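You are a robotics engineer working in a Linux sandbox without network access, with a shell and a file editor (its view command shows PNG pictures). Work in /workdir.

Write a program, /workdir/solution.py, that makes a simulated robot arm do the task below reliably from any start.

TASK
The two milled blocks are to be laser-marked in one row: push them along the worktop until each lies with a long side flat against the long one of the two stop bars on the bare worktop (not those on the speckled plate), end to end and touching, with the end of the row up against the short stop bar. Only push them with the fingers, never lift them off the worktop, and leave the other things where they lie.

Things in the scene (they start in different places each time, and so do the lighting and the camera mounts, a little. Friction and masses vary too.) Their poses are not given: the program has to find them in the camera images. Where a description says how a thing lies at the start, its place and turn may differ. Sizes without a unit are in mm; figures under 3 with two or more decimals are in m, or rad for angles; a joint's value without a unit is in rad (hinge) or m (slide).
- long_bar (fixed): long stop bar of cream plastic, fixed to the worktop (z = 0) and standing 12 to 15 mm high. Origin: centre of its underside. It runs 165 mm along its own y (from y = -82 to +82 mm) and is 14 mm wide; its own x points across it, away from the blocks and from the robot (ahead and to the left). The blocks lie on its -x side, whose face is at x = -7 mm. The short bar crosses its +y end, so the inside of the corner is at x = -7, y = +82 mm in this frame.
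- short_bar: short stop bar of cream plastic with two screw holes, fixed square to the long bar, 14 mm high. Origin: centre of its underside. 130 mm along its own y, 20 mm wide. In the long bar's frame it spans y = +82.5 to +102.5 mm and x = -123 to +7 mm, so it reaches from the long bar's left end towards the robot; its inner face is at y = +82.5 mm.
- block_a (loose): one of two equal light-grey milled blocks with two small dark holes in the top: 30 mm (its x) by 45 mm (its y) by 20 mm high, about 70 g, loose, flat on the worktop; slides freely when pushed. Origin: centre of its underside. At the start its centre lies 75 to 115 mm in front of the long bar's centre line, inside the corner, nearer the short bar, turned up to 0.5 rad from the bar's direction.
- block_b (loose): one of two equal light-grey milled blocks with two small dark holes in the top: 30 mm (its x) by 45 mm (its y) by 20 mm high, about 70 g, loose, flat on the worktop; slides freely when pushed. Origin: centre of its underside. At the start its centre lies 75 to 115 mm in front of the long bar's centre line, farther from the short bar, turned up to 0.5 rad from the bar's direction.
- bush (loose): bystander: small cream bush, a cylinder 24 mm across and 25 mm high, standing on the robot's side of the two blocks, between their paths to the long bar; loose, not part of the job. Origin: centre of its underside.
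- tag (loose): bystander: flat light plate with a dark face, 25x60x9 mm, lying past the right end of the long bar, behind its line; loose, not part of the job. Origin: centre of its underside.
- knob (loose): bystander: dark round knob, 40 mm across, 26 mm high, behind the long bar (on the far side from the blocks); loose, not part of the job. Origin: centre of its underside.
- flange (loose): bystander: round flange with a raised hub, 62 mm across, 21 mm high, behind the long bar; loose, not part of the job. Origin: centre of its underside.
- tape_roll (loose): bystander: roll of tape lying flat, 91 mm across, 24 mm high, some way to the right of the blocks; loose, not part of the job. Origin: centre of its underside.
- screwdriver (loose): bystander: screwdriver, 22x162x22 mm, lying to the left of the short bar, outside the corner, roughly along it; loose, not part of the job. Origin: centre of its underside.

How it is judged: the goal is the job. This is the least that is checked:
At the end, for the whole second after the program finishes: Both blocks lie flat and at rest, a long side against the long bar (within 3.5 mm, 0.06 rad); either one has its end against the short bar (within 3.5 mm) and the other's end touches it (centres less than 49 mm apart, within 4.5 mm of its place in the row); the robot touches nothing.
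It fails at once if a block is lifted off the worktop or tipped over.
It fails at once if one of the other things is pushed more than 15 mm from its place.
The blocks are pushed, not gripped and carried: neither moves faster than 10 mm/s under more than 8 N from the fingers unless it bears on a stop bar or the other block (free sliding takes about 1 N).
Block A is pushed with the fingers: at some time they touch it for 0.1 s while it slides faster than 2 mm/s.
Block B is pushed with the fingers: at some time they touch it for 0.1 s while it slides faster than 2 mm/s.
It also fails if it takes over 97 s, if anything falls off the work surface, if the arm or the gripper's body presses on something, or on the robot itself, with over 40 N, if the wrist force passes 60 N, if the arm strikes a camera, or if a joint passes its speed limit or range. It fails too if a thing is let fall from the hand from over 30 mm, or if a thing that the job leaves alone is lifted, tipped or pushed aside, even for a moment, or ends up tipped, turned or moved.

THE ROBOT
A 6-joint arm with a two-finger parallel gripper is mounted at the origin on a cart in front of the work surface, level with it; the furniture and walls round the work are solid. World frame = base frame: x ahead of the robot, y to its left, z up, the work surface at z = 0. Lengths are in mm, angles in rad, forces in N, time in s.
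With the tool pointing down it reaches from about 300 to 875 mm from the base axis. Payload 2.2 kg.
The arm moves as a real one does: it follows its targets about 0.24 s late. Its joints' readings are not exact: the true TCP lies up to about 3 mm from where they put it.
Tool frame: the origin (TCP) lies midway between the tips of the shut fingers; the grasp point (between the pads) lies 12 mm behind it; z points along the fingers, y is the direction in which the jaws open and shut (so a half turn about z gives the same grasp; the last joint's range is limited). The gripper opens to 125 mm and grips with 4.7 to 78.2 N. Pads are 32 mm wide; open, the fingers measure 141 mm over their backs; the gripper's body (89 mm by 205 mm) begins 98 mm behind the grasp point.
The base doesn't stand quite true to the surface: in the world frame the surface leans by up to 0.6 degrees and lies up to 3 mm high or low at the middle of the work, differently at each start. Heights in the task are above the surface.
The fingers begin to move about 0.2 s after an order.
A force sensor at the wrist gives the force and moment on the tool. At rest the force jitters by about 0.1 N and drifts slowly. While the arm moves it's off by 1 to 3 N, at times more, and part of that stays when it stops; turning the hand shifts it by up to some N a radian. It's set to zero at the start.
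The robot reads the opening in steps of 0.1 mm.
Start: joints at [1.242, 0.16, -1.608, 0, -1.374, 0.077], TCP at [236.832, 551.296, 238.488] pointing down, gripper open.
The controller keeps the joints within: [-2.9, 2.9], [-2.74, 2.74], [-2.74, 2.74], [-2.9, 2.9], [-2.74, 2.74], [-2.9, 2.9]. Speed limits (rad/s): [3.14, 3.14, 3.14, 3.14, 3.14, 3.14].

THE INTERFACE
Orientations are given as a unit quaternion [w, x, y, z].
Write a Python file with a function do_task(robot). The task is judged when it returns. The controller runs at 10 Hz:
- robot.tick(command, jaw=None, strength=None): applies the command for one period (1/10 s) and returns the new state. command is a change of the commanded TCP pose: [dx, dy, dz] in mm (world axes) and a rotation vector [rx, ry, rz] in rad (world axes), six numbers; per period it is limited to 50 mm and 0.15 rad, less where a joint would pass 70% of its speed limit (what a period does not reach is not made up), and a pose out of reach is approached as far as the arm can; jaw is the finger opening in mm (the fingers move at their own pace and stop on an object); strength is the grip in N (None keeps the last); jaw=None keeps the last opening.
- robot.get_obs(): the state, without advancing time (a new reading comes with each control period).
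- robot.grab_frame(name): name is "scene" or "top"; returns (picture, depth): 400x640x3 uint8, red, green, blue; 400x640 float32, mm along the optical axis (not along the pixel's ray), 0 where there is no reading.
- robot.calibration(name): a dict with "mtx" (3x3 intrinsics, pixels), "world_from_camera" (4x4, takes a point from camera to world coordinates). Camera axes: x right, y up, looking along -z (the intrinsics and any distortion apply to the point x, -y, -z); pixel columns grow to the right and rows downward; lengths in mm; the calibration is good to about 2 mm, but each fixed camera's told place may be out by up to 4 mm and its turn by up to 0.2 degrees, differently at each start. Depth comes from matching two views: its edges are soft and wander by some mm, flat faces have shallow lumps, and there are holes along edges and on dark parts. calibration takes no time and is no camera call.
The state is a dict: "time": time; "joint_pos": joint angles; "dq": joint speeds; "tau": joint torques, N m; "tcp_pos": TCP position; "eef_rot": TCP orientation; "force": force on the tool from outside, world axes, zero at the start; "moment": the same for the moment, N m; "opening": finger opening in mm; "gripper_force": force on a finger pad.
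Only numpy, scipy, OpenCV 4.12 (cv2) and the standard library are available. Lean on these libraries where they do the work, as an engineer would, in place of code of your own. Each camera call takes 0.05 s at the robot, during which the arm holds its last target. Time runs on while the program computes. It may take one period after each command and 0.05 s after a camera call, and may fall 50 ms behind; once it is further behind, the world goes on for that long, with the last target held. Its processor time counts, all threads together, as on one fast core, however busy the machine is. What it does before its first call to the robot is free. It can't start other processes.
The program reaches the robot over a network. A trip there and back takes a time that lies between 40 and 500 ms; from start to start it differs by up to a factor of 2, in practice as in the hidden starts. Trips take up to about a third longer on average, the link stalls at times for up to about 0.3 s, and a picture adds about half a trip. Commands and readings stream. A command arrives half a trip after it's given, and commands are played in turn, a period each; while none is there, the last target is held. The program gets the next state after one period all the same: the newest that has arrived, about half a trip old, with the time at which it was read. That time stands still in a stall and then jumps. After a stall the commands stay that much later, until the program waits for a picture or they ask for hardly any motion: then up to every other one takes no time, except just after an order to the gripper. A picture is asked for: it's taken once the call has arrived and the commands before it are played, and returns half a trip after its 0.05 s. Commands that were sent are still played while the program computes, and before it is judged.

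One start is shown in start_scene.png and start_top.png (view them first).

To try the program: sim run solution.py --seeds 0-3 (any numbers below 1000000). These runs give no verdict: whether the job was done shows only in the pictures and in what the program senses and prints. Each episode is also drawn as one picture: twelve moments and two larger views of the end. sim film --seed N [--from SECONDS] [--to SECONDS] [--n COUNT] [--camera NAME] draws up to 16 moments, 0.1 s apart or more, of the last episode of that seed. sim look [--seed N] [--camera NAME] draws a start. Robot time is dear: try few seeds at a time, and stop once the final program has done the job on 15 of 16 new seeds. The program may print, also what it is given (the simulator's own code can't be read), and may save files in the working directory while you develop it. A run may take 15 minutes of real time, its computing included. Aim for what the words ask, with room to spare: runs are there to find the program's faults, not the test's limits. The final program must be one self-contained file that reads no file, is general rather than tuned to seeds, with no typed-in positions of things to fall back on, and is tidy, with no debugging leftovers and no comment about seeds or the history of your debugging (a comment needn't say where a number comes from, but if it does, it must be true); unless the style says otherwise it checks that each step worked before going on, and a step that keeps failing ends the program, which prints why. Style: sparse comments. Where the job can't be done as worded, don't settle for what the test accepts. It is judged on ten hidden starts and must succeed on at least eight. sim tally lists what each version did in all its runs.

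View /workdir/start_scene.png

View /workdir/start_top.png

```bash
cd /workdir; ls -la; sim --help; sim run --help; sim look --help; sim film --help; nproc; python3 -c "import matplotlib; print(1)"
```

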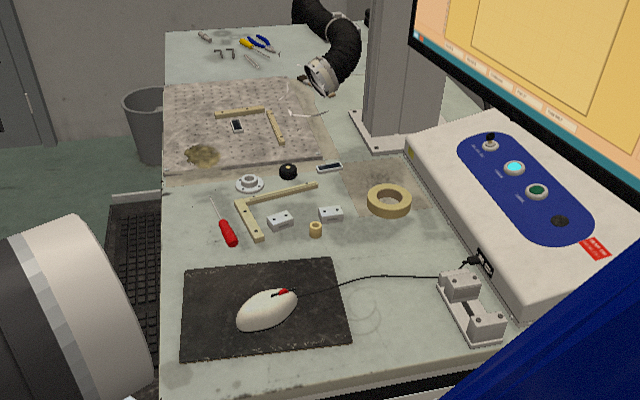

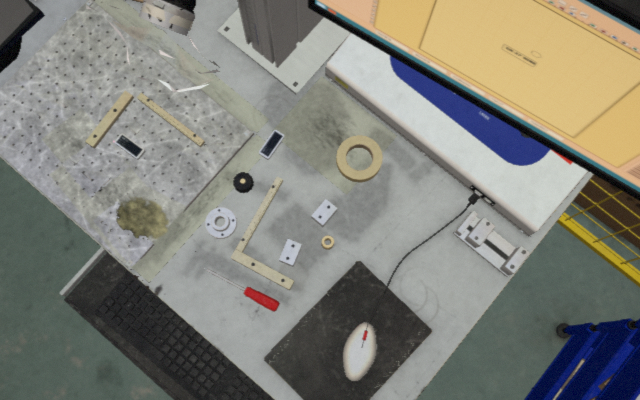

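```text
total 872
drwxr-xr-x  3 agent agent   4096 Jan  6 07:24 .
drwxr-xr-x 23 root  root    4096 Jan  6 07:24 ..
drwxr-xr-x  2 agent agent   4096 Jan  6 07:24 pics
-rw-r--r--  1 agent agent 461207 Jan  1  1970 start_scene.png
-rw-r--r--  1 agent agent 417304 Jan  1  1970 start_top.png
usage: sim [-h] {run,look,film,tally} ...

positional arguments:
  {run,look,film,tally}

options:
  -h, --help            show this help message and exit
usage: sim run [-h] [--seeds SEEDS] [--film] program

positional arguments:
  program

options:
  -h, --help     show this help message and exit
  --seeds SEEDS
  --film
usage: sim look [-h] [--seed SEED] [--camera CAMERA]

options:
  -h, --help       show this help message and exit
  --seed SEED
  --camera CAMERA
usage: sim film [-h] [--seed SEED] [--from START] [--to STOP] [--n N]
                [--camera CAMERA]

options:
  -h, --help       show this help message and exit
  --seed SEED
  --from START
  --to STOP
  --n N
  --camera CAMERA
4
Traceback (most recent call last):
  File "<string>", line 1, in <module>
    import matplotlib; print(1)
    ^^^^^^^^^^^^^^^^^
ModuleNotFoundError: No module named 'matplotlib'
```

```bash
cd /workdir; mkdir -p data; cat > grab.py <<'E'
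import numpy as np, pickle, os, glob
def do_task(robot):
    o=robot.get_obs(); print(o)
    d={'obs':o}
    for n in ('top','scene'):
        d[n+'_cal']=robot.calibration(n)
        d[n]=[]
        for i in range(3):
            d[n].append(robot.grab_frame(n)); print(robot.get_obs()['time'])
    print(d['top_cal'],d['scene_cal'])
    k=int(abs(d['top_cal']['world_from_camera'][0][3])*1000)
    pickle.dump(d,open('data/g%d.pkl'%k,'wb')); print(k)
E
time sim run grab.py --seeds 0-5; ls data pics
```

```text
seed 0: ran (2.13 s)
  peaks (forces smoothed over 0.04 s; joint_speed as a share of its limit): {'wrist_N': 0.13, 'joint_speed': 0.0}
  printed:
    {'time': 0.0, 'joint_pos': array([ 1.24174466,  0.16012715, -1.6180876 ,  0.00247011, -1.37336681,
            0.07668678]), 'dq': array([ 0.00196274, -0.00052436, -0.00426989, -0.0010823 , -0.0022839 ,
           -0.00025944]), 'tau': array([-1.65995053e-02, -4.42314369e+01,  3.01599567e+01, -1.86398156e+00,
           -1.83057889e-01,  7.27823676e-03]), 'tcp_pos': array([234.26530186, 546.81184871, 232.8568672 ]), 'eef_rot': array([ 0.00210273,  0.83519961,  0.54992291, -0.00468898]), 'force': array([0., 0., 0.]), 'moment': array([-7.61587444e-05, -1.07157786e-03,  6.48208594e-04]), 'gripper_force': 0.0, 'opening': 124.97400000000002}
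    0.1167
    0.25
    0.3833
    0.525
    0.65
    0.7917
    {'mtx': array([[700.04852405,   0.        , 315.68627523],
           [  0.        , 700.04852405, 206.4939741 ],
           [  0.        ,   0.        ,   1.        ]]), 'world_from_camera': array([[ 3.99336966e-03,  9.80692971e-01, -1.95513040e-01,
             3.92257254e+02],
           [-9.99987677e-01,  3.33960664e-03, -3.67336973e-03,
             1.19541361e+02],
           [-2.94951123e-03,  1.95525300e-01,  9.80694222e-01,
             1.32784609e+03],
           [ 0.00000000e+00,  0.00000000e+00,  0.00000000e+00,
             1.00000000e+00]])} {'mtx': array([[525.65943212,   0.        , 316.38864709],
           [  0.        , 525.65943212, 196.91810853],
           [  0.        ,   0.        ,   1.        ]]), 'world_from_camera': array([[ 4.86145967e-01,  5.40483963e-01, -6.86687108e-01,
            -8.77587745e+01],
           [-8.73347676e-01,  2.73131729e-01, -4.03314883e-01,
            -3.23626301e+02],
           [-3.04291896e-02,  7.95786494e-01,  6.04812302e-01,
             6.62364519e+02],
           [ 0.00000000e+00,  0.00000000e+00,  0.00000000e+00,
             1.00000000e+00]])}
    392257
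seed 1: ran (2.15 s)
  peaks (forces smoothed over 0.04 s; joint_speed as a share of its limit): {'wrist_N': 0.86, 'joint_speed': 0.0}
  printed:
    {'time': 0.0, 'joint_pos': array([ 1.24187134,  0.16625505, -1.61776959,  0.00246994, -1.37335574,
            0.07670154]), 'dq': array([-0.00124218,  0.00745564, -0.01336934,  0.00153623,  0.00148277,
            0.00348409]), 'tau': array([-3.24518844e-01, -3.95279811e+01,  3.00050504e+01, -1.89625975e+00,
           -1.36847240e-01,  1.69751986e-02]), 'tcp_pos': array([234.03495888, 546.36940657, 229.39108623]), 'eef_rot': array([ 0.00387971,  0.83515516,  0.54995645, -0.00698006]), 'force': array([0., 0., 0.]), 'moment': array([0.0124202 , 0.00827965, 0.00468007]), 'gripper_force': 0.0, 'opening': 124.97400000000002}
    0.125
    0.2583
    0.4
    0.5333
    0.6833
    0.825
    {'mtx': array([[700.04852405,   0.        , 315.68627523],
           [  0.        , 700.04852405, 206.4939741 ],
           [  0.        ,   0.        ,   1.        ]]), 'world_from_camera': array([[-1.90698467e-02,  9.86401593e-01, -1.63242882e-01,
             4.05232563e+02],
           [-9.99803059e-01, -1.79164828e-02,  8.53479114e-03,
             1.16210790e+02],
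           [ 5.49399329e-03,  1.63373490e-01,  9.86548995e-01,
             1.32400415e+03],
           [ 0.00000000e+00,  0.00000000e+00,  0.00000000e+00,
             1.00000000e+00]])} {'mtx': array([[525.65943212,   0.        , 316.38864709],
           [  0.        , 525.65943212, 196.91810853],
           [  0.        ,   0.        ,   1.        ]]), 'world_from_camera': array([[ 4.98364336e-01,  5.28978722e-01, -6.86887546e-01,
            -6.70230226e+01],
           [-8.66938398e-01,  2.97552194e-01, -3.99850603e-01,
            -3.01766158e+02],
           [-7.12756479e-03,  7.94760469e-01,  6.06881368e-01,
             6.72510680e+02],
           [ 0.00000000e+00,  0.00000000e+00,  0.00000000e+00,
             1.00000000e+00]])}
    405232
seed 2: ran (2.1 s)
  peaks (forces smoothed over 0.04 s; joint_speed as a share of its limit): {'wrist_N': 0.82, 'joint_speed': 0.0}
  printed:
    {'time': 0.0, 'joint_pos': array([ 1.24177193,  0.16632949, -1.61772691,  0.00238815, -1.3733201 ,
            0.07670583]), 'dq': array([-0.00200591,  0.00546844, -0.00840815,  0.00302385, -0.00018416,
           -0.00249098]), 'tau': array([ 5.75005125e-02, -4.00088677e+01,  2.98828482e+01, -1.84015865e+00,
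           -1.83144461e-01, -1.41291362e-02]), 'tcp_pos': array([234.12838635, 546.36298859, 229.37405325]), 'eef_rot': array([ 0.00390984,  0.83517916,  0.54992011, -0.00695419]), 'force': array([0., 0., 0.]), 'moment': array([-0.00019066,  0.00180438,  0.00136067]), 'gripper_force': 0.0, 'opening': 124.97400000000002}
    0.1083
    0.2417
    0.375
    0.5083
    0.6417
    0.775
    {'mtx': array([[700.04852405,   0.        , 315.68627523],
           [  0.        , 700.04852405, 206.4939741 ],
           [  0.        ,   0.        ,   1.        ]]), 'world_from_camera': array([[-2.86201621e-02,  9.81052154e-01, -1.91618260e-01,
             3.76423583e+02],
           [-9.99480786e-01, -3.09246036e-02, -9.04583356e-03,
             9.95637966e+01],
           [-1.48001532e-02,  1.91259876e-01,  9.81427845e-01,
             1.34769800e+03],
           [ 0.00000000e+00,  0.00000000e+00,  0.00000000e+00,
             1.00000000e+00]])} {'mtx': array([[525.65943212,   0.        , 316.38864709],
           [  0.        , 525.65943212, 196.91810853],
           [  0.        ,   0.        ,   1.        ]]), 'world_from_camera': array([[ 4.99707724e-01,  5.25424601e-01, -6.88637190e-01,
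            -9.30770892e+01],
           [-8.66190673e-01,  3.00885430e-01, -3.98975784e-01,
            -3.26492857e+02],
           [-2.43079550e-03,  7.95862392e-01,  6.05472662e-01,
             6.67642255e+02],
           [ 0.00000000e+00,  0.00000000e+00,  0.00000000e+00,
             1.00000000e+00]])}
    376423
seed 3: ran (2.51 s)
  peaks (forces smoothed over 0.04 s; joint_speed as a share of its limit): {'wrist_N': 0.14, 'joint_speed': 0.0}
  printed:
    {'time': 0.0, 'joint_pos': array([ 1.24164535,  0.16653825, -1.60788378,  0.00239772, -1.37361693,
            0.0766977 ]), 'dq': array([-0.00089764,  0.00164254,  0.00046657,  0.00229898, -0.00073099,
           -0.00133446]), 'tau': array([ 3.88530938e-01, -4.02166263e+01,  3.38655991e+01, -1.78772429e+00,
           -4.21144134e-02, -2.52668839e-03]), 'tcp_pos': array([235.75950697, 550.91776568, 234.44950324]), 'eef_rot': array([ 0.00104532,  0.83523072,  0.54988897, -0.00326746]), 'force': array([0., 0., 0.]), 'moment': array([-0.00977773,  0.00153146,  0.00745381]), 'gripper_force': 0.0, 'opening': 124.97400000000002}
    0.15
    0.35
    0.55
    0.7583
    0.9583
    1.1583
    {'mtx': array([[700.04852405,   0.        , 315.68627523],
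           [  0.        , 700.04852405, 206.4939741 ],
           [  0.        ,   0.        ,   1.        ]]), 'world_from_camera': array([[-1.23125026e-02,  9.82056052e-01, -1.88186907e-01,
             3.80960186e+02],
           [-9.99882559e-01, -1.38095069e-02, -6.64580377e-03,
             1.04504821e+02],
           [-9.12532021e-03,  1.88082980e-01,  9.82110748e-01,
             1.33925647e+03],
           [ 0.00000000e+00,  0.00000000e+00,  0.00000000e+00,
             1.00000000e+00]])} {'mtx': array([[525.65943212,   0.        , 316.38864709],
           [  0.        , 525.65943212, 196.91810853],
           [  0.        ,   0.        ,   1.        ]]), 'world_from_camera': array([[ 5.29855174e-01,  4.94456179e-01, -6.89033077e-01,
            -8.96523547e+01],
           [-8.47742317e-01,  3.31991999e-01, -4.13659615e-01,
            -3.12551275e+02],
           [ 2.42169155e-02,  8.03302184e-01,  5.95079105e-01,
             6.65869645e+02],
           [ 0.00000000e+00,  0.00000000e+00,  0.00000000e+00,
             1.00000000e+00]])}
    380960
seed 4: ran (2.37 s)
  peaks (forces smoothed over 0.04 s; joint_speed as a share of its limit): {'wrist_N': 0.82, 'joint_speed': 0.0}
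  printed:
    {'time': 0.0, 'joint_pos': array([ 1.24184429,  0.16625311, -1.61776927,  0.00245287, -1.37369025,
            0.07669813]), 'dq': array([-0.00120489,  0.00763503, -0.01122887,  0.00040052, -0.00397091,
            0.00031334]), 'tau': array([-2.29687543e-01, -3.95422475e+01,  2.99952823e+01, -1.87368737e+00,
           -1.65121385e-01, -1.11155039e-02]), 'tcp_pos': array([234.01359143, 546.23699917, 229.39552288]), 'eef_rot': array([ 0.00398793,  0.83515949,  0.54994748, -0.00710634]), 'force': array([0., 0., 0.]), 'moment': array([ 0.00173449, -0.00324408,  0.0151807 ]), 'gripper_force': 0.0, 'opening': 124.97400000000002}
    0.1333
    0.3167
    0.4917
    0.6667
    0.85
    1.025
    {'mtx': array([[700.04852405,   0.        , 315.68627523],
           [  0.        , 700.04852405, 206.4939741 ],
           [  0.        ,   0.        ,   1.        ]]), 'world_from_camera': array([[-7.32519488e-02,  9.78510708e-01, -1.92745805e-01,
             4.03514233e+02],
           [-9.97303866e-01, -7.27182640e-02,  9.85158467e-03,
             1.17305872e+02],
           [-4.37625928e-03,  1.92947785e-01,  9.81199267e-01,
             1.32393477e+03],
           [ 0.00000000e+00,  0.00000000e+00,  0.00000000e+00,
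             1.00000000e+00]])} {'mtx': array([[525.65943212,   0.        , 316.38864709],
           [  0.        , 525.65943212, 196.91810853],
           [  0.        ,   0.        ,   1.        ]]), 'world_from_camera': array([[ 4.90087115e-01,  5.47041456e-01, -6.78645905e-01,
            -7.27547769e+01],
           [-8.71666590e-01,  3.10655439e-01, -3.79065370e-01,
            -2.97332814e+02],
           [ 3.46056920e-03,  7.77328015e-01,  6.29085989e-01,
             6.94050522e+02],
           [ 0.00000000e+00,  0.00000000e+00,  0.00000000e+00,
             1.00000000e+00]])}
    403514
seed 5: ran (2.14 s)
  peaks (forces smoothed over 0.04 s; joint_speed as a share of its limit): {'wrist_N': 0.15, 'joint_speed': 0.0}
  printed:
    {'time': 0.0, 'joint_pos': array([ 1.24176506,  0.1665511 , -1.60788117,  0.00249884, -1.37395669,
            0.07669138]), 'dq': array([ 0.0018953 ,  0.00365429, -0.00157486, -0.00271838,  0.00150902,
           -0.00029849]), 'tau': array([-2.85981390e-02, -4.03450569e+01,  3.38240949e+01, -1.86952551e+00,
           -7.46277885e-02,  7.55604873e-03]), 'tcp_pos': array([235.61295246, 550.83090357, 234.4380656 ]), 'eef_rot': array([ 0.0011135 ,  0.83520095,  0.54993301, -0.0034361 ]), 'force': array([0., 0., 0.]), 'moment': array([-0.01460977, -0.00513842, -0.00124642]), 'gripper_force': 0.0, 'opening': 124.97400000000002}
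    0.1167
    0.2583
    0.4
    0.5417
    0.6833
    0.8167
    {'mtx': array([[700.04852405,   0.        , 315.68627523],
           [  0.        , 700.04852405, 206.4939741 ],
           [  0.        ,   0.        ,   1.        ]]), 'world_from_camera': array([[-3.67840476e-02,  9.78370577e-01, -2.03563131e-01,
             3.68763961e+02],
           [-9.99251224e-01, -3.84556308e-02, -4.26085531e-03,
             1.03302809e+02],
           [-1.19968441e-02,  2.03253976e-01,  9.79052551e-01,
             1.34955041e+03],
           [ 0.00000000e+00,  0.00000000e+00,  0.00000000e+00,
             1.00000000e+00]])} {'mtx': array([[525.65943212,   0.        , 316.38864709],
           [  0.        , 525.65943212, 196.91810853],
           [  0.        ,   0.        ,   1.        ]]), 'world_from_camera': array([[ 4.81726427e-01,  5.16079892e-01, -7.08238092e-01,
            -8.36953668e+01],
           [-8.76125846e-01,  2.66548819e-01, -4.01690464e-01,
            -2.98862133e+02],
           [-1.85243448e-02,  8.14010610e-01,  5.80554542e-01,
             6.61058879e+02],
           [ 0.00000000e+00,  0.00000000e+00,  0.00000000e+00,
             1.00000000e+00]])}
    368763
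6 run
data:
g368763.pkl
g376423.pkl
g380960.pkl
g392257.pkl
g403514.pkl
g405232.pkl

pics:

real	0m44.350s
user	0m0.063s
sys	0m0.023s
```

```bash
cd /workdir; cat > view.py <<'E'
import numpy as np, pickle, glob, cv2
def cloud(dep,cal):
    K=cal['mtx'];T=cal['world_from_camera']
    v,u=np.indices(dep.shape)
    p=np.stack([(u-K[0,2])/K[0,0]*dep,-(v-K[1,2])/K[1,1]*dep,-dep],-1)
    return p@T[:3,:3].T+T[:3,3]
rows=[]
for f in sorted(glob.glob('data/g*.pkl')):
    d=pickle.load(open(f,'rb'))
    r=[]
    for n,sl in (('top',np.s_[120:330,170:400]),('scene',np.s_[110:320,190:420])):
        im,dep=d[n][0]
        P=cloud(dep,d[n+'_cal'])
        h=cv2.applyColorMap(np.clip((P[...,2]+10)*6,0,255).astype(np.uint8),cv2.COLORMAP_TURBO); h[dep==0]=0
        r+=[im[sl][...,::-1],h[sl]]
        if n=='top': print(P[258,235],P[180,280],P[250,290], np.std(d[n][0][1][220:240,340:400]-d[n][1][1][220:240,340:400]),np.std(d[n][0][0][220:240,340:400].astype(float)-d[n][1][0][220:240,340:400]))
    rows.append(cv2.resize(np.hstack(r),None,fx=2,fy=2,interpolation=cv2.INTER_NEAREST))
cv2.imwrite('v1.png',np.vstack(rows[:3]));cv2.imwrite('v2.png',np.vstack(rows[3:]))
E
python3 view.py
```

View /workdir/v1.png

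View /workdir/v2.png

```text
[552.78132044 268.95193533   4.67400872] [702.98614469 177.38544116  11.43998372] [564.69490354 162.19421073   1.86075593] 96.63958 1.9345733371763347
[541.59422733 269.82572796  10.31181884] [695.8691381  181.19353214  -3.08965736] [554.93750139 164.13952058   2.02544171] 104.09276 1.8755785938553455
[538.11281574 269.09665005   6.92617019] [690.57573247 182.72898431   4.06304998] [553.07068635 164.1089203   -0.68674365] 117.24315 1.9181390278723058
[554.93485156 276.64099754  11.13255848] [707.41696195 193.81567988   8.29699019] [571.13968665 172.98216807   6.73105958] 115.719345 1.950487118644981
[574.51391183 263.49001453   7.11699477] [716.74694202 168.59512416  17.85309667] [582.24985523 158.81047148   5.50302392] 108.93788 1.9881801771133991
[528.20108944 259.24332248   0.91585476] [676.05534368 172.31663881   6.28544836] [541.1186771  154.95292587   4.20028978] 115.77623 1.9314486143824794
```

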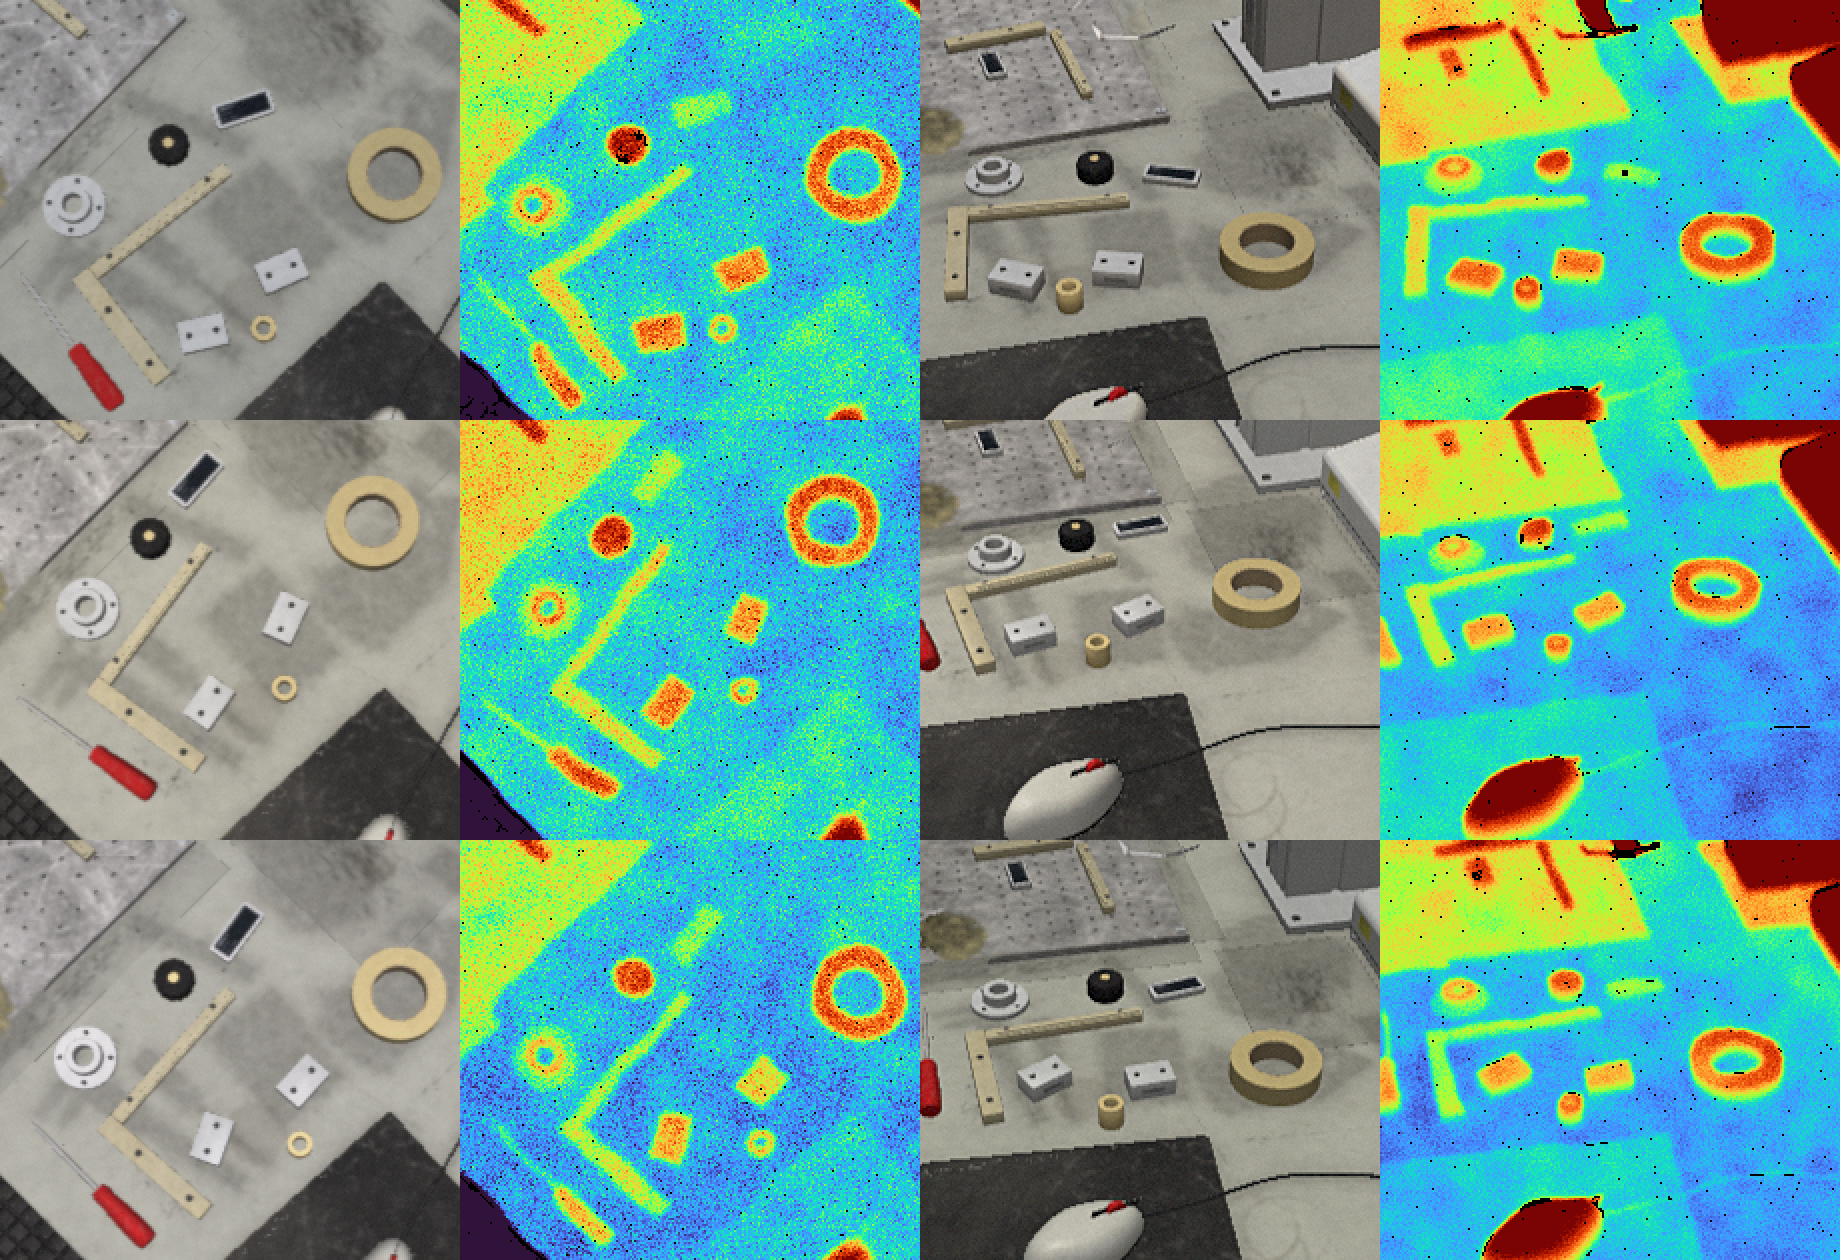

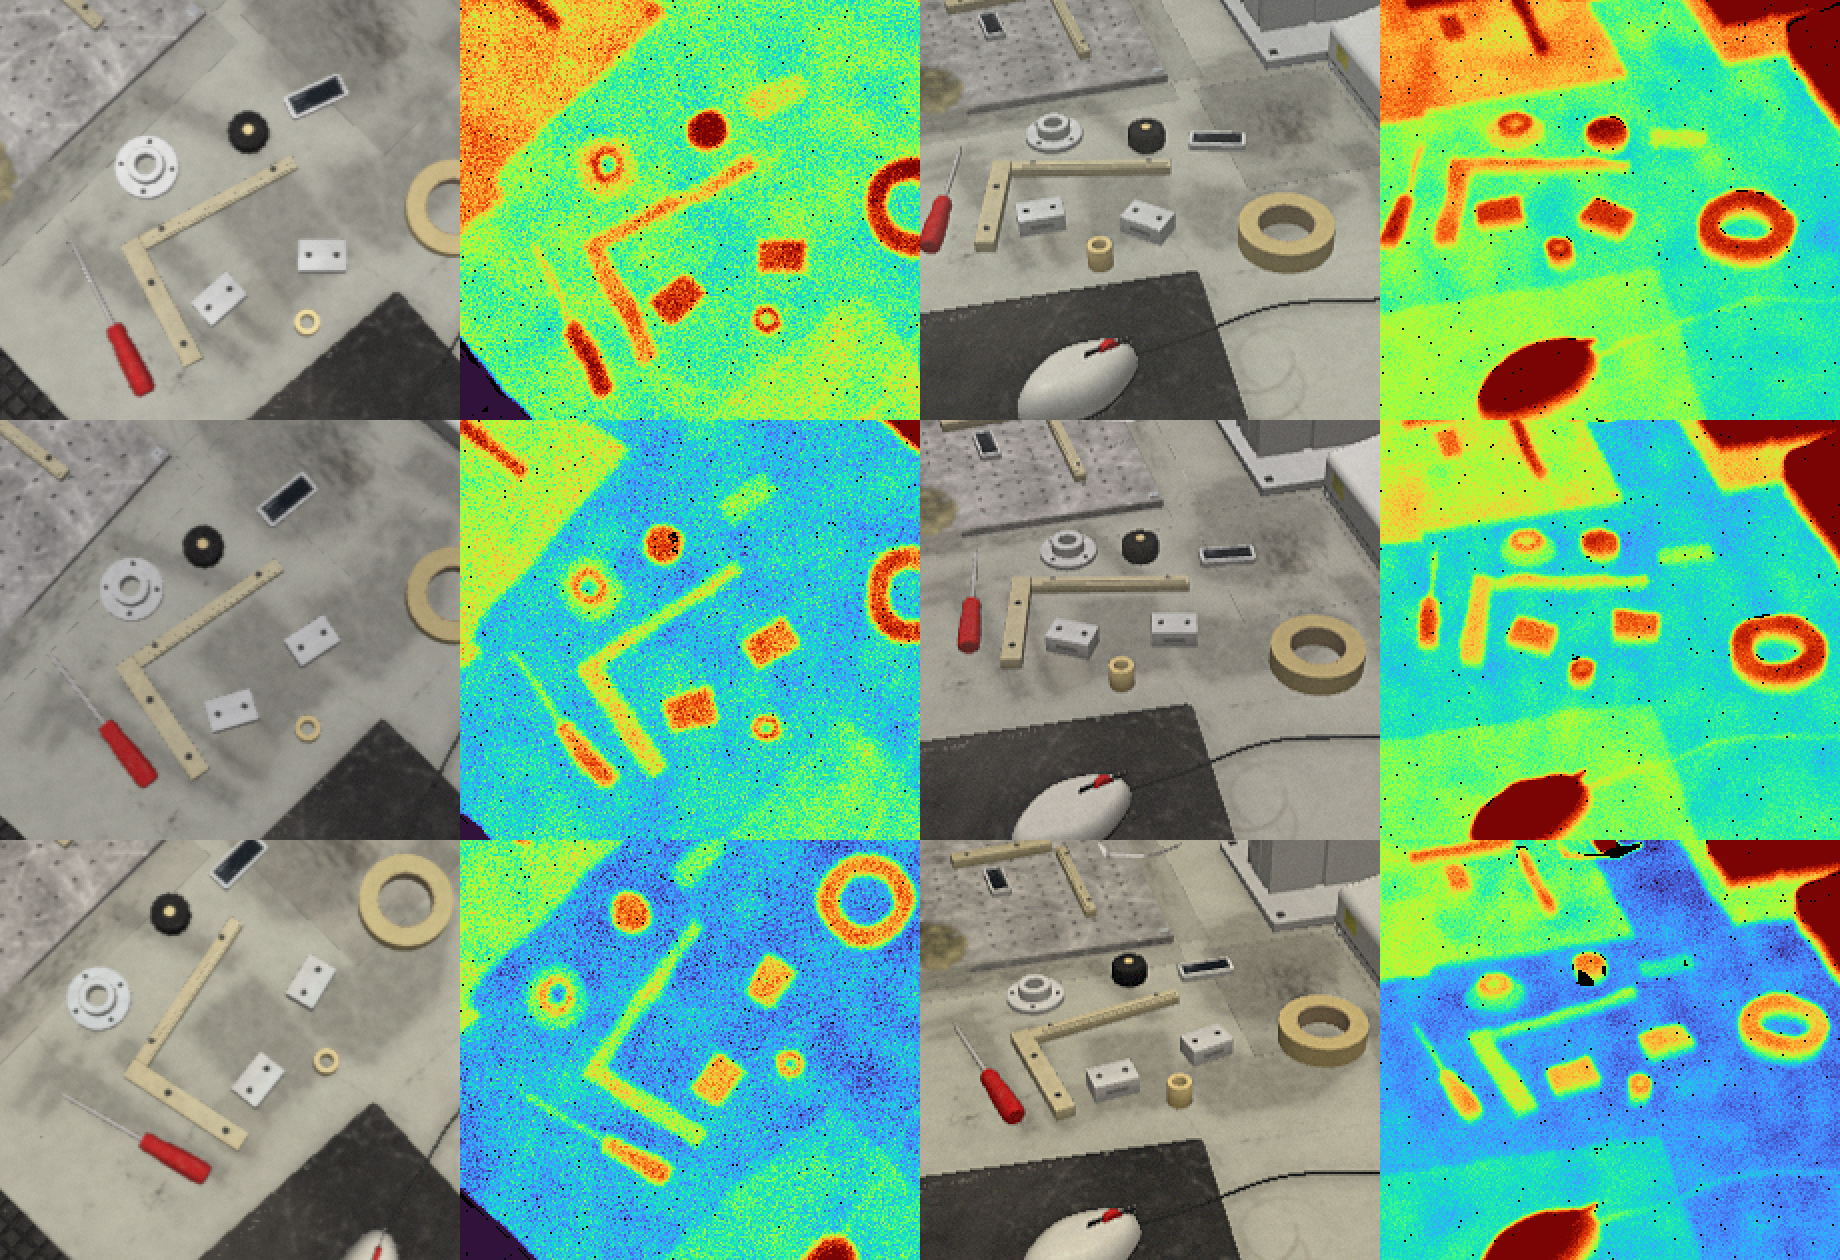

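```bash
cd /workdir; cat > percep.py <<'E'
import itertools

import cv2
import numpy as np
from scipy import ndimage, optimize
from scipy.spatial.transform import Rotation

# Bar frame: origin under the long bar's centre, x across it, y along it, z off the worktop.
LONG_BAR = (-7.0, 7.0, -82.5, 82.5)
SHORT_BAR = (-123.0, 7.0, 82.5, 102.5)
LONG_FACE, SHORT_FACE = LONG_BAR[0], SHORT_BAR[2]
BAR_HEIGHT = 13.5
BLOCK_HALF = np.array([15.0, 22.5])
BLOCK_HEIGHT = 20.0
HOLE_PITCH = 22.0
BUSH_RADIUS, BUSH_HEIGHT = 12.0, 25.0


class Failure(Exception):
    pass


def turn(angle):
    c, s = np.cos(angle), np.sin(angle)
    return np.array([[c, -s], [s, c]])


def planar(x, y, angle):
    frame = np.eye(4)
    frame[:2, :2], frame[:2, 3] = turn(angle), (x, y)
    return frame


def apply(frame, points):
    return np.asarray(points) @ frame[:3, :3].T + frame[:3, 3]


def grid(xs, ys, z):
    x, y = np.meshgrid(xs, ys, indexing="ij")
    return np.dstack([x, y, np.full(x.shape, z)])


def inside(points, box, margin=0.0):
    x, y = points[..., 0], points[..., 1]
    return (x > box[0] - margin) & (x < box[1] + margin) & (y > box[2] - margin) & (y < box[3] + margin)


class View:
    """A few averaged frames of the top camera."""

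    def __init__(self, robot, count=3):
        calibration = robot.calibration("top")
        self.mtx = np.asarray(calibration["mtx"])
        self.pose = np.asarray(calibration["world_from_camera"])
        pictures, depths = zip(*(robot.grab_frame("top") for _ in range(count)))
        rgb = np.mean(pictures, axis=0, dtype=np.float32)
        self.grey = rgb.mean(axis=2)
        self.cream = (rgb[..., 0] - rgb[..., 2]) / (self.grey + 10)
        total = cv2.blur(np.sum(depths, axis=0), (3, 3))
        weight = cv2.blur(np.sum(np.array(depths) > 0, axis=0, dtype=np.float32), (3, 3))
        depth = total / np.maximum(weight, 1e-3)
        v, u = np.indices(depth.shape)
        (fx, _, cx), (_, fy, cy), _ = self.mtx
        self.cloud = apply(self.pose, np.dstack([(u - cx) / fx, (cy - v) / fy, -np.ones(u.shape)]) * depth[..., None])

    def heights(self, frame):
        return ((self.cloud - frame[:3, 3]) @ frame[:3, 2]).astype(np.float32)

    def sample(self, image, frame, points):
        p = apply(np.linalg.inv(self.pose) @ frame, points) * (1, -1, -1) @ self.mtx.T
        return ndimage.map_coordinates(image, [p[..., 1] / p[..., 2], p[..., 0] / p[..., 2]], order=1)


def fit_worktop(points):
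    """Frame on the dominant near-level plane, below the world's origin."""
    points = points[np.abs(points[:, 2]) < 25]
    if len(points) < 500:
        raise Failure("the worktop is not in view")
    counts, edges = np.histogram(points[:, 2], bins=25)
    design = np.c_[points[:, :2], np.ones(len(points))]
    plane = np.array([0, 0, edges[counts.argmax()] + 1])
    for band in (6, 5, 4, 3, 3, 3):
        near = np.abs(design @ plane - points[:, 2]) < band
        plane = np.linalg.lstsq(design[near], points[near, 2], rcond=None)[0]
    frame = np.eye(4)
    frame[:3, :3] = Rotation.from_rotvec([plane[1], -plane[0], 0]).as_matrix()
    frame[2, 3] = plane[2]
    return frame


def find_bars(view):
    """World-from-bar frame, as the camera sees it."""
    points = view.cloud[::3, ::3].reshape(-1, 3)
    reach = np.hypot(points[:, 0], points[:, 1])
    table = fit_worktop(points[(reach > 300) & (reach < 875)])

    step = 3.0
    xs, ys = np.arange(200, 1000, step), np.arange(-500, 700, step)
    tops = grid(xs, ys, BAR_HEIGHT)
    height = view.sample(view.heights(table), table, tops)
    cream = view.sample(view.cream, table, tops)
    cream -= np.median(cream[np.abs(height) < 3])
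    mask = ((height > 6) & (height < 21) & (cream > 0.06)).astype(np.float32)
    span = np.arange(-54, 55) * step
    patch = grid(span, span, 0)[..., :2]
    best = (-1,)
    for angle in np.arange(-0.4, 2.0, 0.05):
        local = patch @ turn(angle)
        shape = (inside(local, LONG_BAR) | inside(local, SHORT_BAR)).astype(np.float32)
        rim = (inside(local, LONG_BAR, 12) | inside(local, SHORT_BAR, 12)) - shape
        match = cv2.filter2D(mask, -1, shape / shape.sum() - rim / rim.sum(), borderType=cv2.BORDER_CONSTANT)
        _, score, _, (j, i) = cv2.minMaxLoc(match)
        best = max(best, (score, xs[i], ys[j], angle))
    print('match',best)
    if best[0] < 0.45:
        raise Failure("the stop bars were not found")
    frame = table @ planar(*best[1:])

    around = points[inside(apply(np.linalg.inv(frame), points), (-150, 50, -170, 150))]
    frame = fit_worktop(around) @ planar(*best[1:])

    sides = [((-7, -78), (-7, 78), (-1, 0)), ((7, -78), (7, 98), (1, 0)),
             ((-119, 82.5), (-12, 82.5), (0, -1)), ((-119, 102.5), (3, 102.5), (0, 1))]
    outline = np.vstack([np.linspace((*a, BAR_HEIGHT), (*b, BAR_HEIGHT), 60) for a, b, _ in sides])
    normals = np.repeat([(*n, 0) for _, _, n in sides], 60, axis=0)
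    image = cv2.GaussianBlur(view.cream * view.grey, (0, 0), 0.7)

    def moved(p):
        return frame @ planar(p[0], p[1], p[2] / 100)

    def cost(p):
        return np.mean(view.sample(image, moved(p), outline + 2.5 * normals)
                       - view.sample(image, moved(p), outline - 2.5 * normals))

    simplex = np.vstack([np.zeros(3), 2 * np.eye(3)])
    fit = optimize.minimize(cost, np.zeros(3), method="Nelder-Mead",
                            options={"initial_simplex": simplex, "xatol": 0.05, "fatol": 0.01})
    print(fit.x,fit.fun)
    return moved(fit.x)


def find_blocks(view, frame):
    """Poses (x, y, turn) of both blocks, from their holes; the one nearer the short bar first."""
    xs, ys = np.arange(-170.0, LONG_FACE + 10), np.arange(-170.0, SHORT_FACE + 10)
    tops = grid(xs, ys, BLOCK_HEIGHT)
    grey, cream, height = (view.sample(im, frame, tops) for im in (view.grey, view.cream, view.heights(frame)))
    closed = cv2.morphologyEx(grey, cv2.MORPH_CLOSE, cv2.getStructuringElement(cv2.MORPH_ELLIPSE, (13, 13)))
    dark = cv2.GaussianBlur(1 - grey / np.maximum(closed, 1), (0, 0), 1.2)
    face = (ndimage.uniform_filter(height, 11) > 15) & (ndimage.uniform_filter(cream, 15) < 0.1)
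    peaks = np.argwhere((dark == ndimage.maximum_filter(dark, 9)) & (dark > 0.25) & face)
    print([(tuple(p),round(float(dark[tuple(p)]),2)) for p in peaks])
    holes = []
    for i, j in sorted(peaks, key=lambda p: -dark[tuple(p)])[:6]:
        window = np.s_[max(i - 5, 0):i + 6, max(j - 5, 0):j + 6]
        weight = np.maximum(dark[window] - 0.3 * dark[i, j], 0)
        holes.append(np.average(tops[window][..., :2].reshape(-1, 2), axis=0, weights=weight.ravel()))
    pairs = [p for p in itertools.combinations(range(len(holes)), 2)
             if abs(np.linalg.norm(holes[p[0]] - holes[p[1]]) - HOLE_PITCH) < 3]
    print([np.linalg.norm(holes[p[0]] - holes[p[1]]) for p in pairs])
    options = [(p, q) for p, q in itertools.combinations(pairs, 2) if not set(p) & set(q)]
    if not options:
        raise Failure("the two blocks were not found")
    blocks = []
    for i, j in min(options, key=lambda o: sum(o[0] + o[1])):
        low, high = sorted((holes[i], holes[j]), key=lambda h: h[1])
        blocks.append(np.r_[(low + high) / 2, np.arctan2(low[0] - high[0], high[1] - low[1])])
    return sorted(blocks, key=lambda b: -b[1])


def find_bush(view, frame):
    xs, ys = np.arange(-220.0, -40), np.arange(-130.0, SHORT_FACE)
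    tops = grid(xs, ys, BUSH_HEIGHT)
    cream, height = (view.sample(im, frame, tops) for im in (view.cream, view.heights(frame)))
    cream -= np.median(cream)
    mask = ((cream > 0.1) & (height > 10)).astype(np.float32)
    radius = np.hypot(*np.mgrid[-20:21, -20:21])
    ring, rim = (radius > 7) & (radius < BUSH_RADIUS), (radius > BUSH_RADIUS + 1) & (radius < 20)
    _, score, _, (j, i) = cv2.minMaxLoc(cv2.filter2D(mask, -1, ring / ring.sum() - rim / rim.sum()))
    print('bush',score)
    if score < 0.5:
        raise Failure("the bush was not found")
    return tops[i, j, :2]
E
cat > off.py <<'E'
import pickle,glob,time,sys
from percep import *
np.set_printoptions(precision=3,suppress=True,legacy='1.25')
class R:
    def __init__(s,d): s.d=d;s.i=-1
    def calibration(s,n): return s.d[n+'_cal']
    def grab_frame(s,n): s.i+=1; return s.d[n][s.i%3]
ims=[]
for f in sorted(glob.glob('data/g*.pkl')):
    d=pickle.load(open(f,'rb')); print(f)
    t=time.process_time()
    v=View(R(d)); F=find_bars(v); B=find_blocks(v,F); b=find_bush(v,F)
    print(F[:3,3],np.arctan2(F[1,0],F[0,0]),F[:3,2],B,b,time.process_time()-t)
    g=grid(np.arange(40,-190,-.4),np.arange(130,-130,-.4),13.5)
    im=np.dstack([v.sample(d['top'][0][0][...,c],F,g) for c in (2,1,0)]).copy()
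    px=lambda p:np.int32(np.c_[(130-p[:,1])/.4,(40-p[:,0])/.4])
    for bx in (LONG_BAR,SHORT_BAR): cv2.polylines(im,[px(np.array([[bx[0],bx[2]],[bx[1],bx[2]],[bx[1],bx[3]],[bx[0],bx[3]]]))],True,(0,0,255))
    for k in B: cv2.polylines(im,[px(np.array([[1,1],[1,-1],[-1,-1],[-1,1]])*BLOCK_HALF@turn(k[2]).T+k[:2])],True,(255,0,0))
    cv2.circle(im,tuple(px(b[None])[0].tolist()),30,(0,255,0))
    ims.append(im)
cv2.imwrite('v1.png',np.vstack([np.hstack(ims[:3]),np.hstack(ims[3:6])]))
E
python3 off.py
```

View /workdir/v1.png

```text
data/g368763.pkl
match (0.8743727207183838, 605.0, 238.0, 0.6499999999999998)
[ 0.144 -0.715 -1.16 ] -19.986541748046875
[((53, 194), 0.48), ((55, 98), 0.48), ((62, 123), 0.48), ((64, 217), 0.46)]
[]
Traceback (most recent call last):
  File "/workdir/off.py", line 12, in <module>
    v=View(R(d)); F=find_bars(v); B=find_blocks(v,F); b=find_bush(v,F)
                                    ~~~~~~~~~~~^^^^^
  File "/workdir/percep.py", line 162, in find_blocks
    raise Failure("the two blocks were not found")
percep.Failure: the two blocks were not found
```

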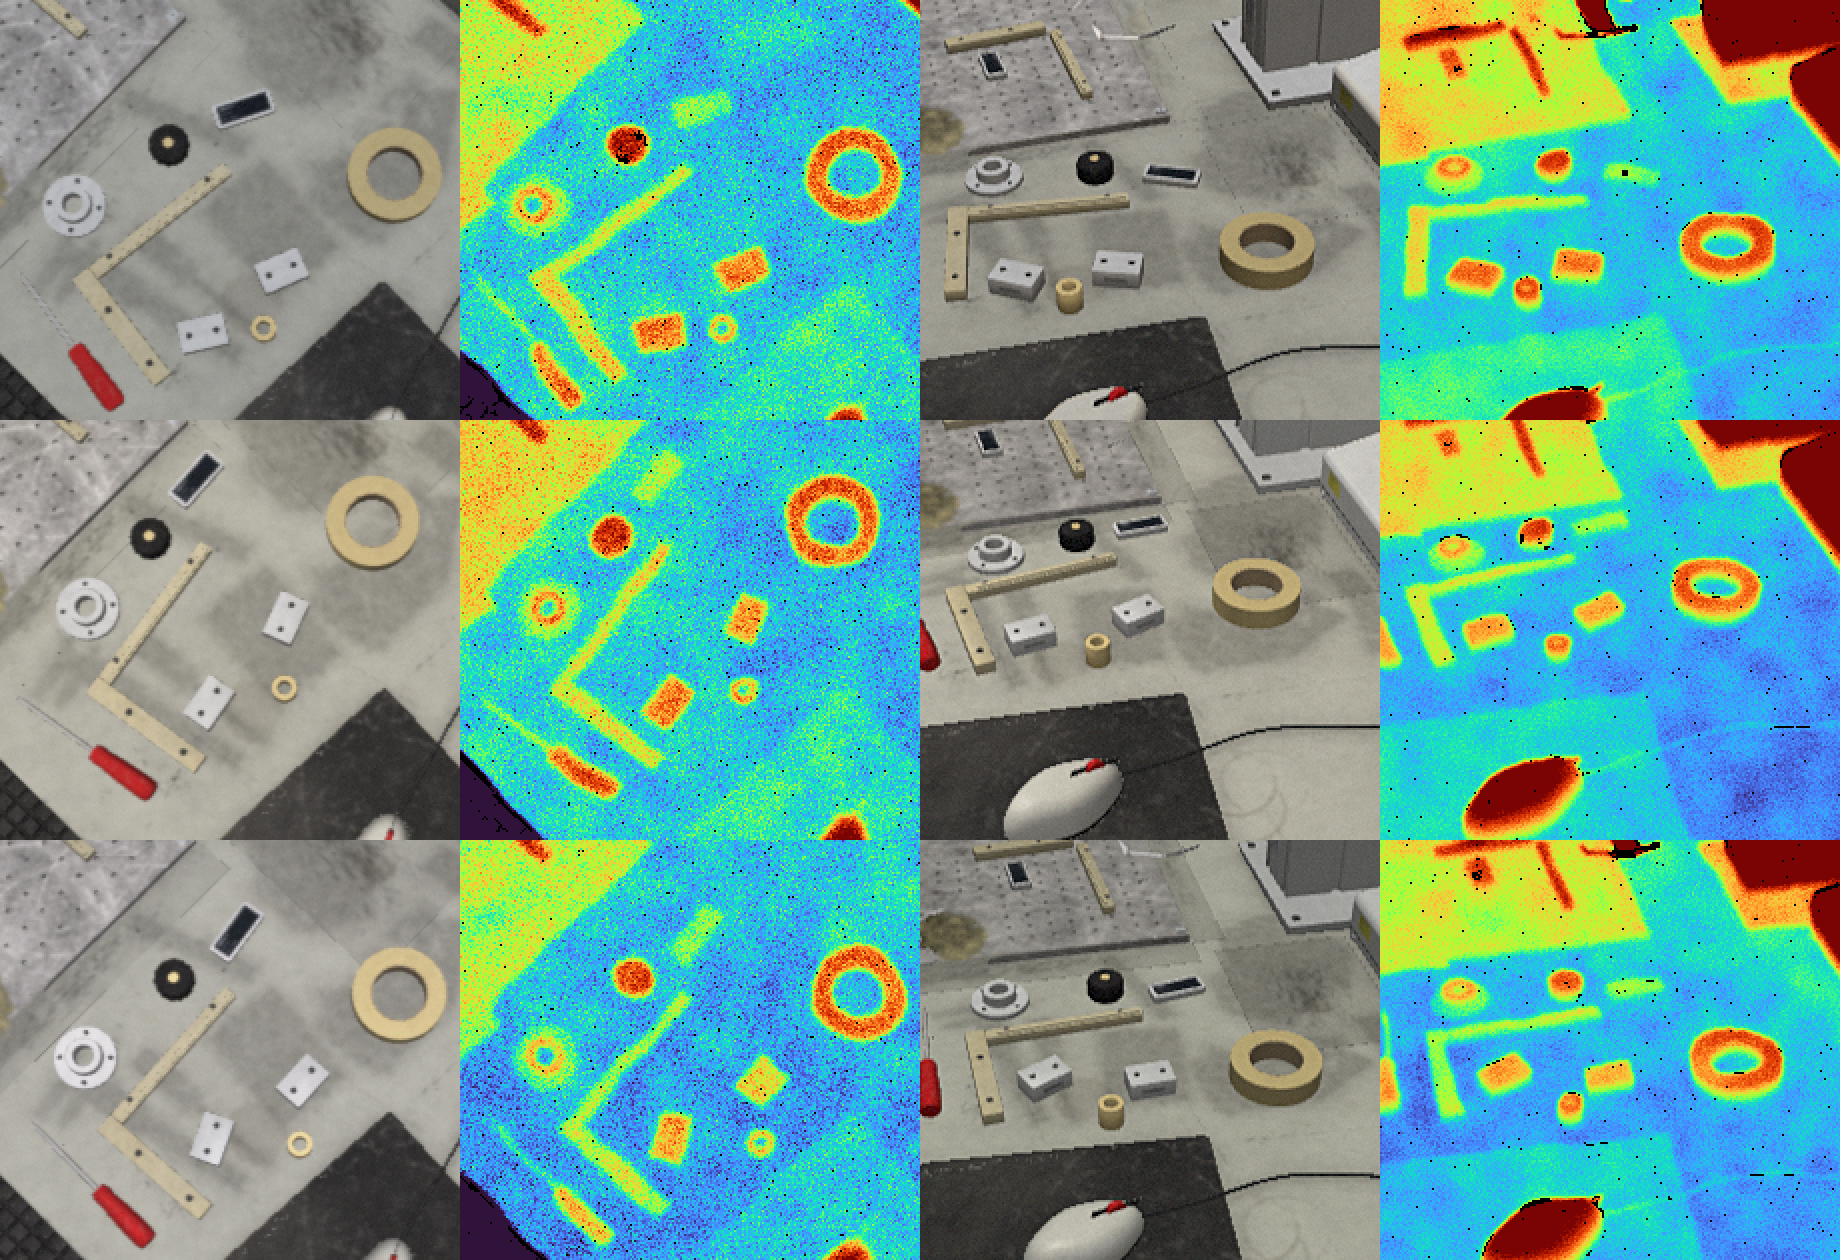

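```bash
cd /workdir; sed -i 's/HOLE_PITCH = 22.0/HOLE_PITCH = 25.5/' percep.py; python3 off.py
```

View /workdir/v1.png

```text
data/g368763.pkl
match (0.8743727207183838, 605.0, 238.0, 0.6499999999999998)
[ 0.144 -0.715 -1.16 ] -19.986541748046875
[((53, 194), 0.48), ((55, 98), 0.48), ((62, 123), 0.48), ((64, 217), 0.46)]
[26.090915118911866, 25.543010353906144]
bush 0.9826388955116272
[605.547 237.519   1.835] 0.6383992680765908 [ 0.003 -0.006  1.   ] [array([-111.629,   35.76 ,   -0.458]), array([-111.452,  -59.527,   -0.266])] [-146.  -12.] 0.9028141540000001
data/g376423.pkl
match (0.8759943842887878, 623.0, 244.0, 0.8999999999999998)
[0.392 0.439 1.367] -22.42357063293457
[((62, 114), 0.42), ((67, 88), 0.48), ((75, 223), 0.48), ((76, 197), 0.47)]
[25.82179552044133, 25.961364217429637]
bush 0.8965122699737549
[622.899 244.563   2.323] 0.9136478000347 [-0.001 -0.011  1.   ] [array([-94.725,  40.279,   0.016]), array([-105.698,  -69.09 ,    0.209])] [-147.  -11.] 0.804145508
data/g380960.pkl
match (0.8353691697120667, 596.0, 229.0, 0.8499999999999998)
[-0.408 -2.1   -0.937] -21.60494041442871
[((60, 122), 0.46), ((84, 219), 0.46), ((93, 195), 0.43)]
[25.859501475485466]
Traceback (most recent call last):
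  File "/workdir/off.py", line 12, in <module>
    v=View(R(d)); F=find_bars(v); B=find_blocks(v,F); b=find_bush(v,F)
                                    ~~~~~~~~~~~^^^^^
  File "/workdir/percep.py", line 162, in find_blocks
    raise Failure("the two blocks were not found")
percep.Failure: the two blocks were not found
```

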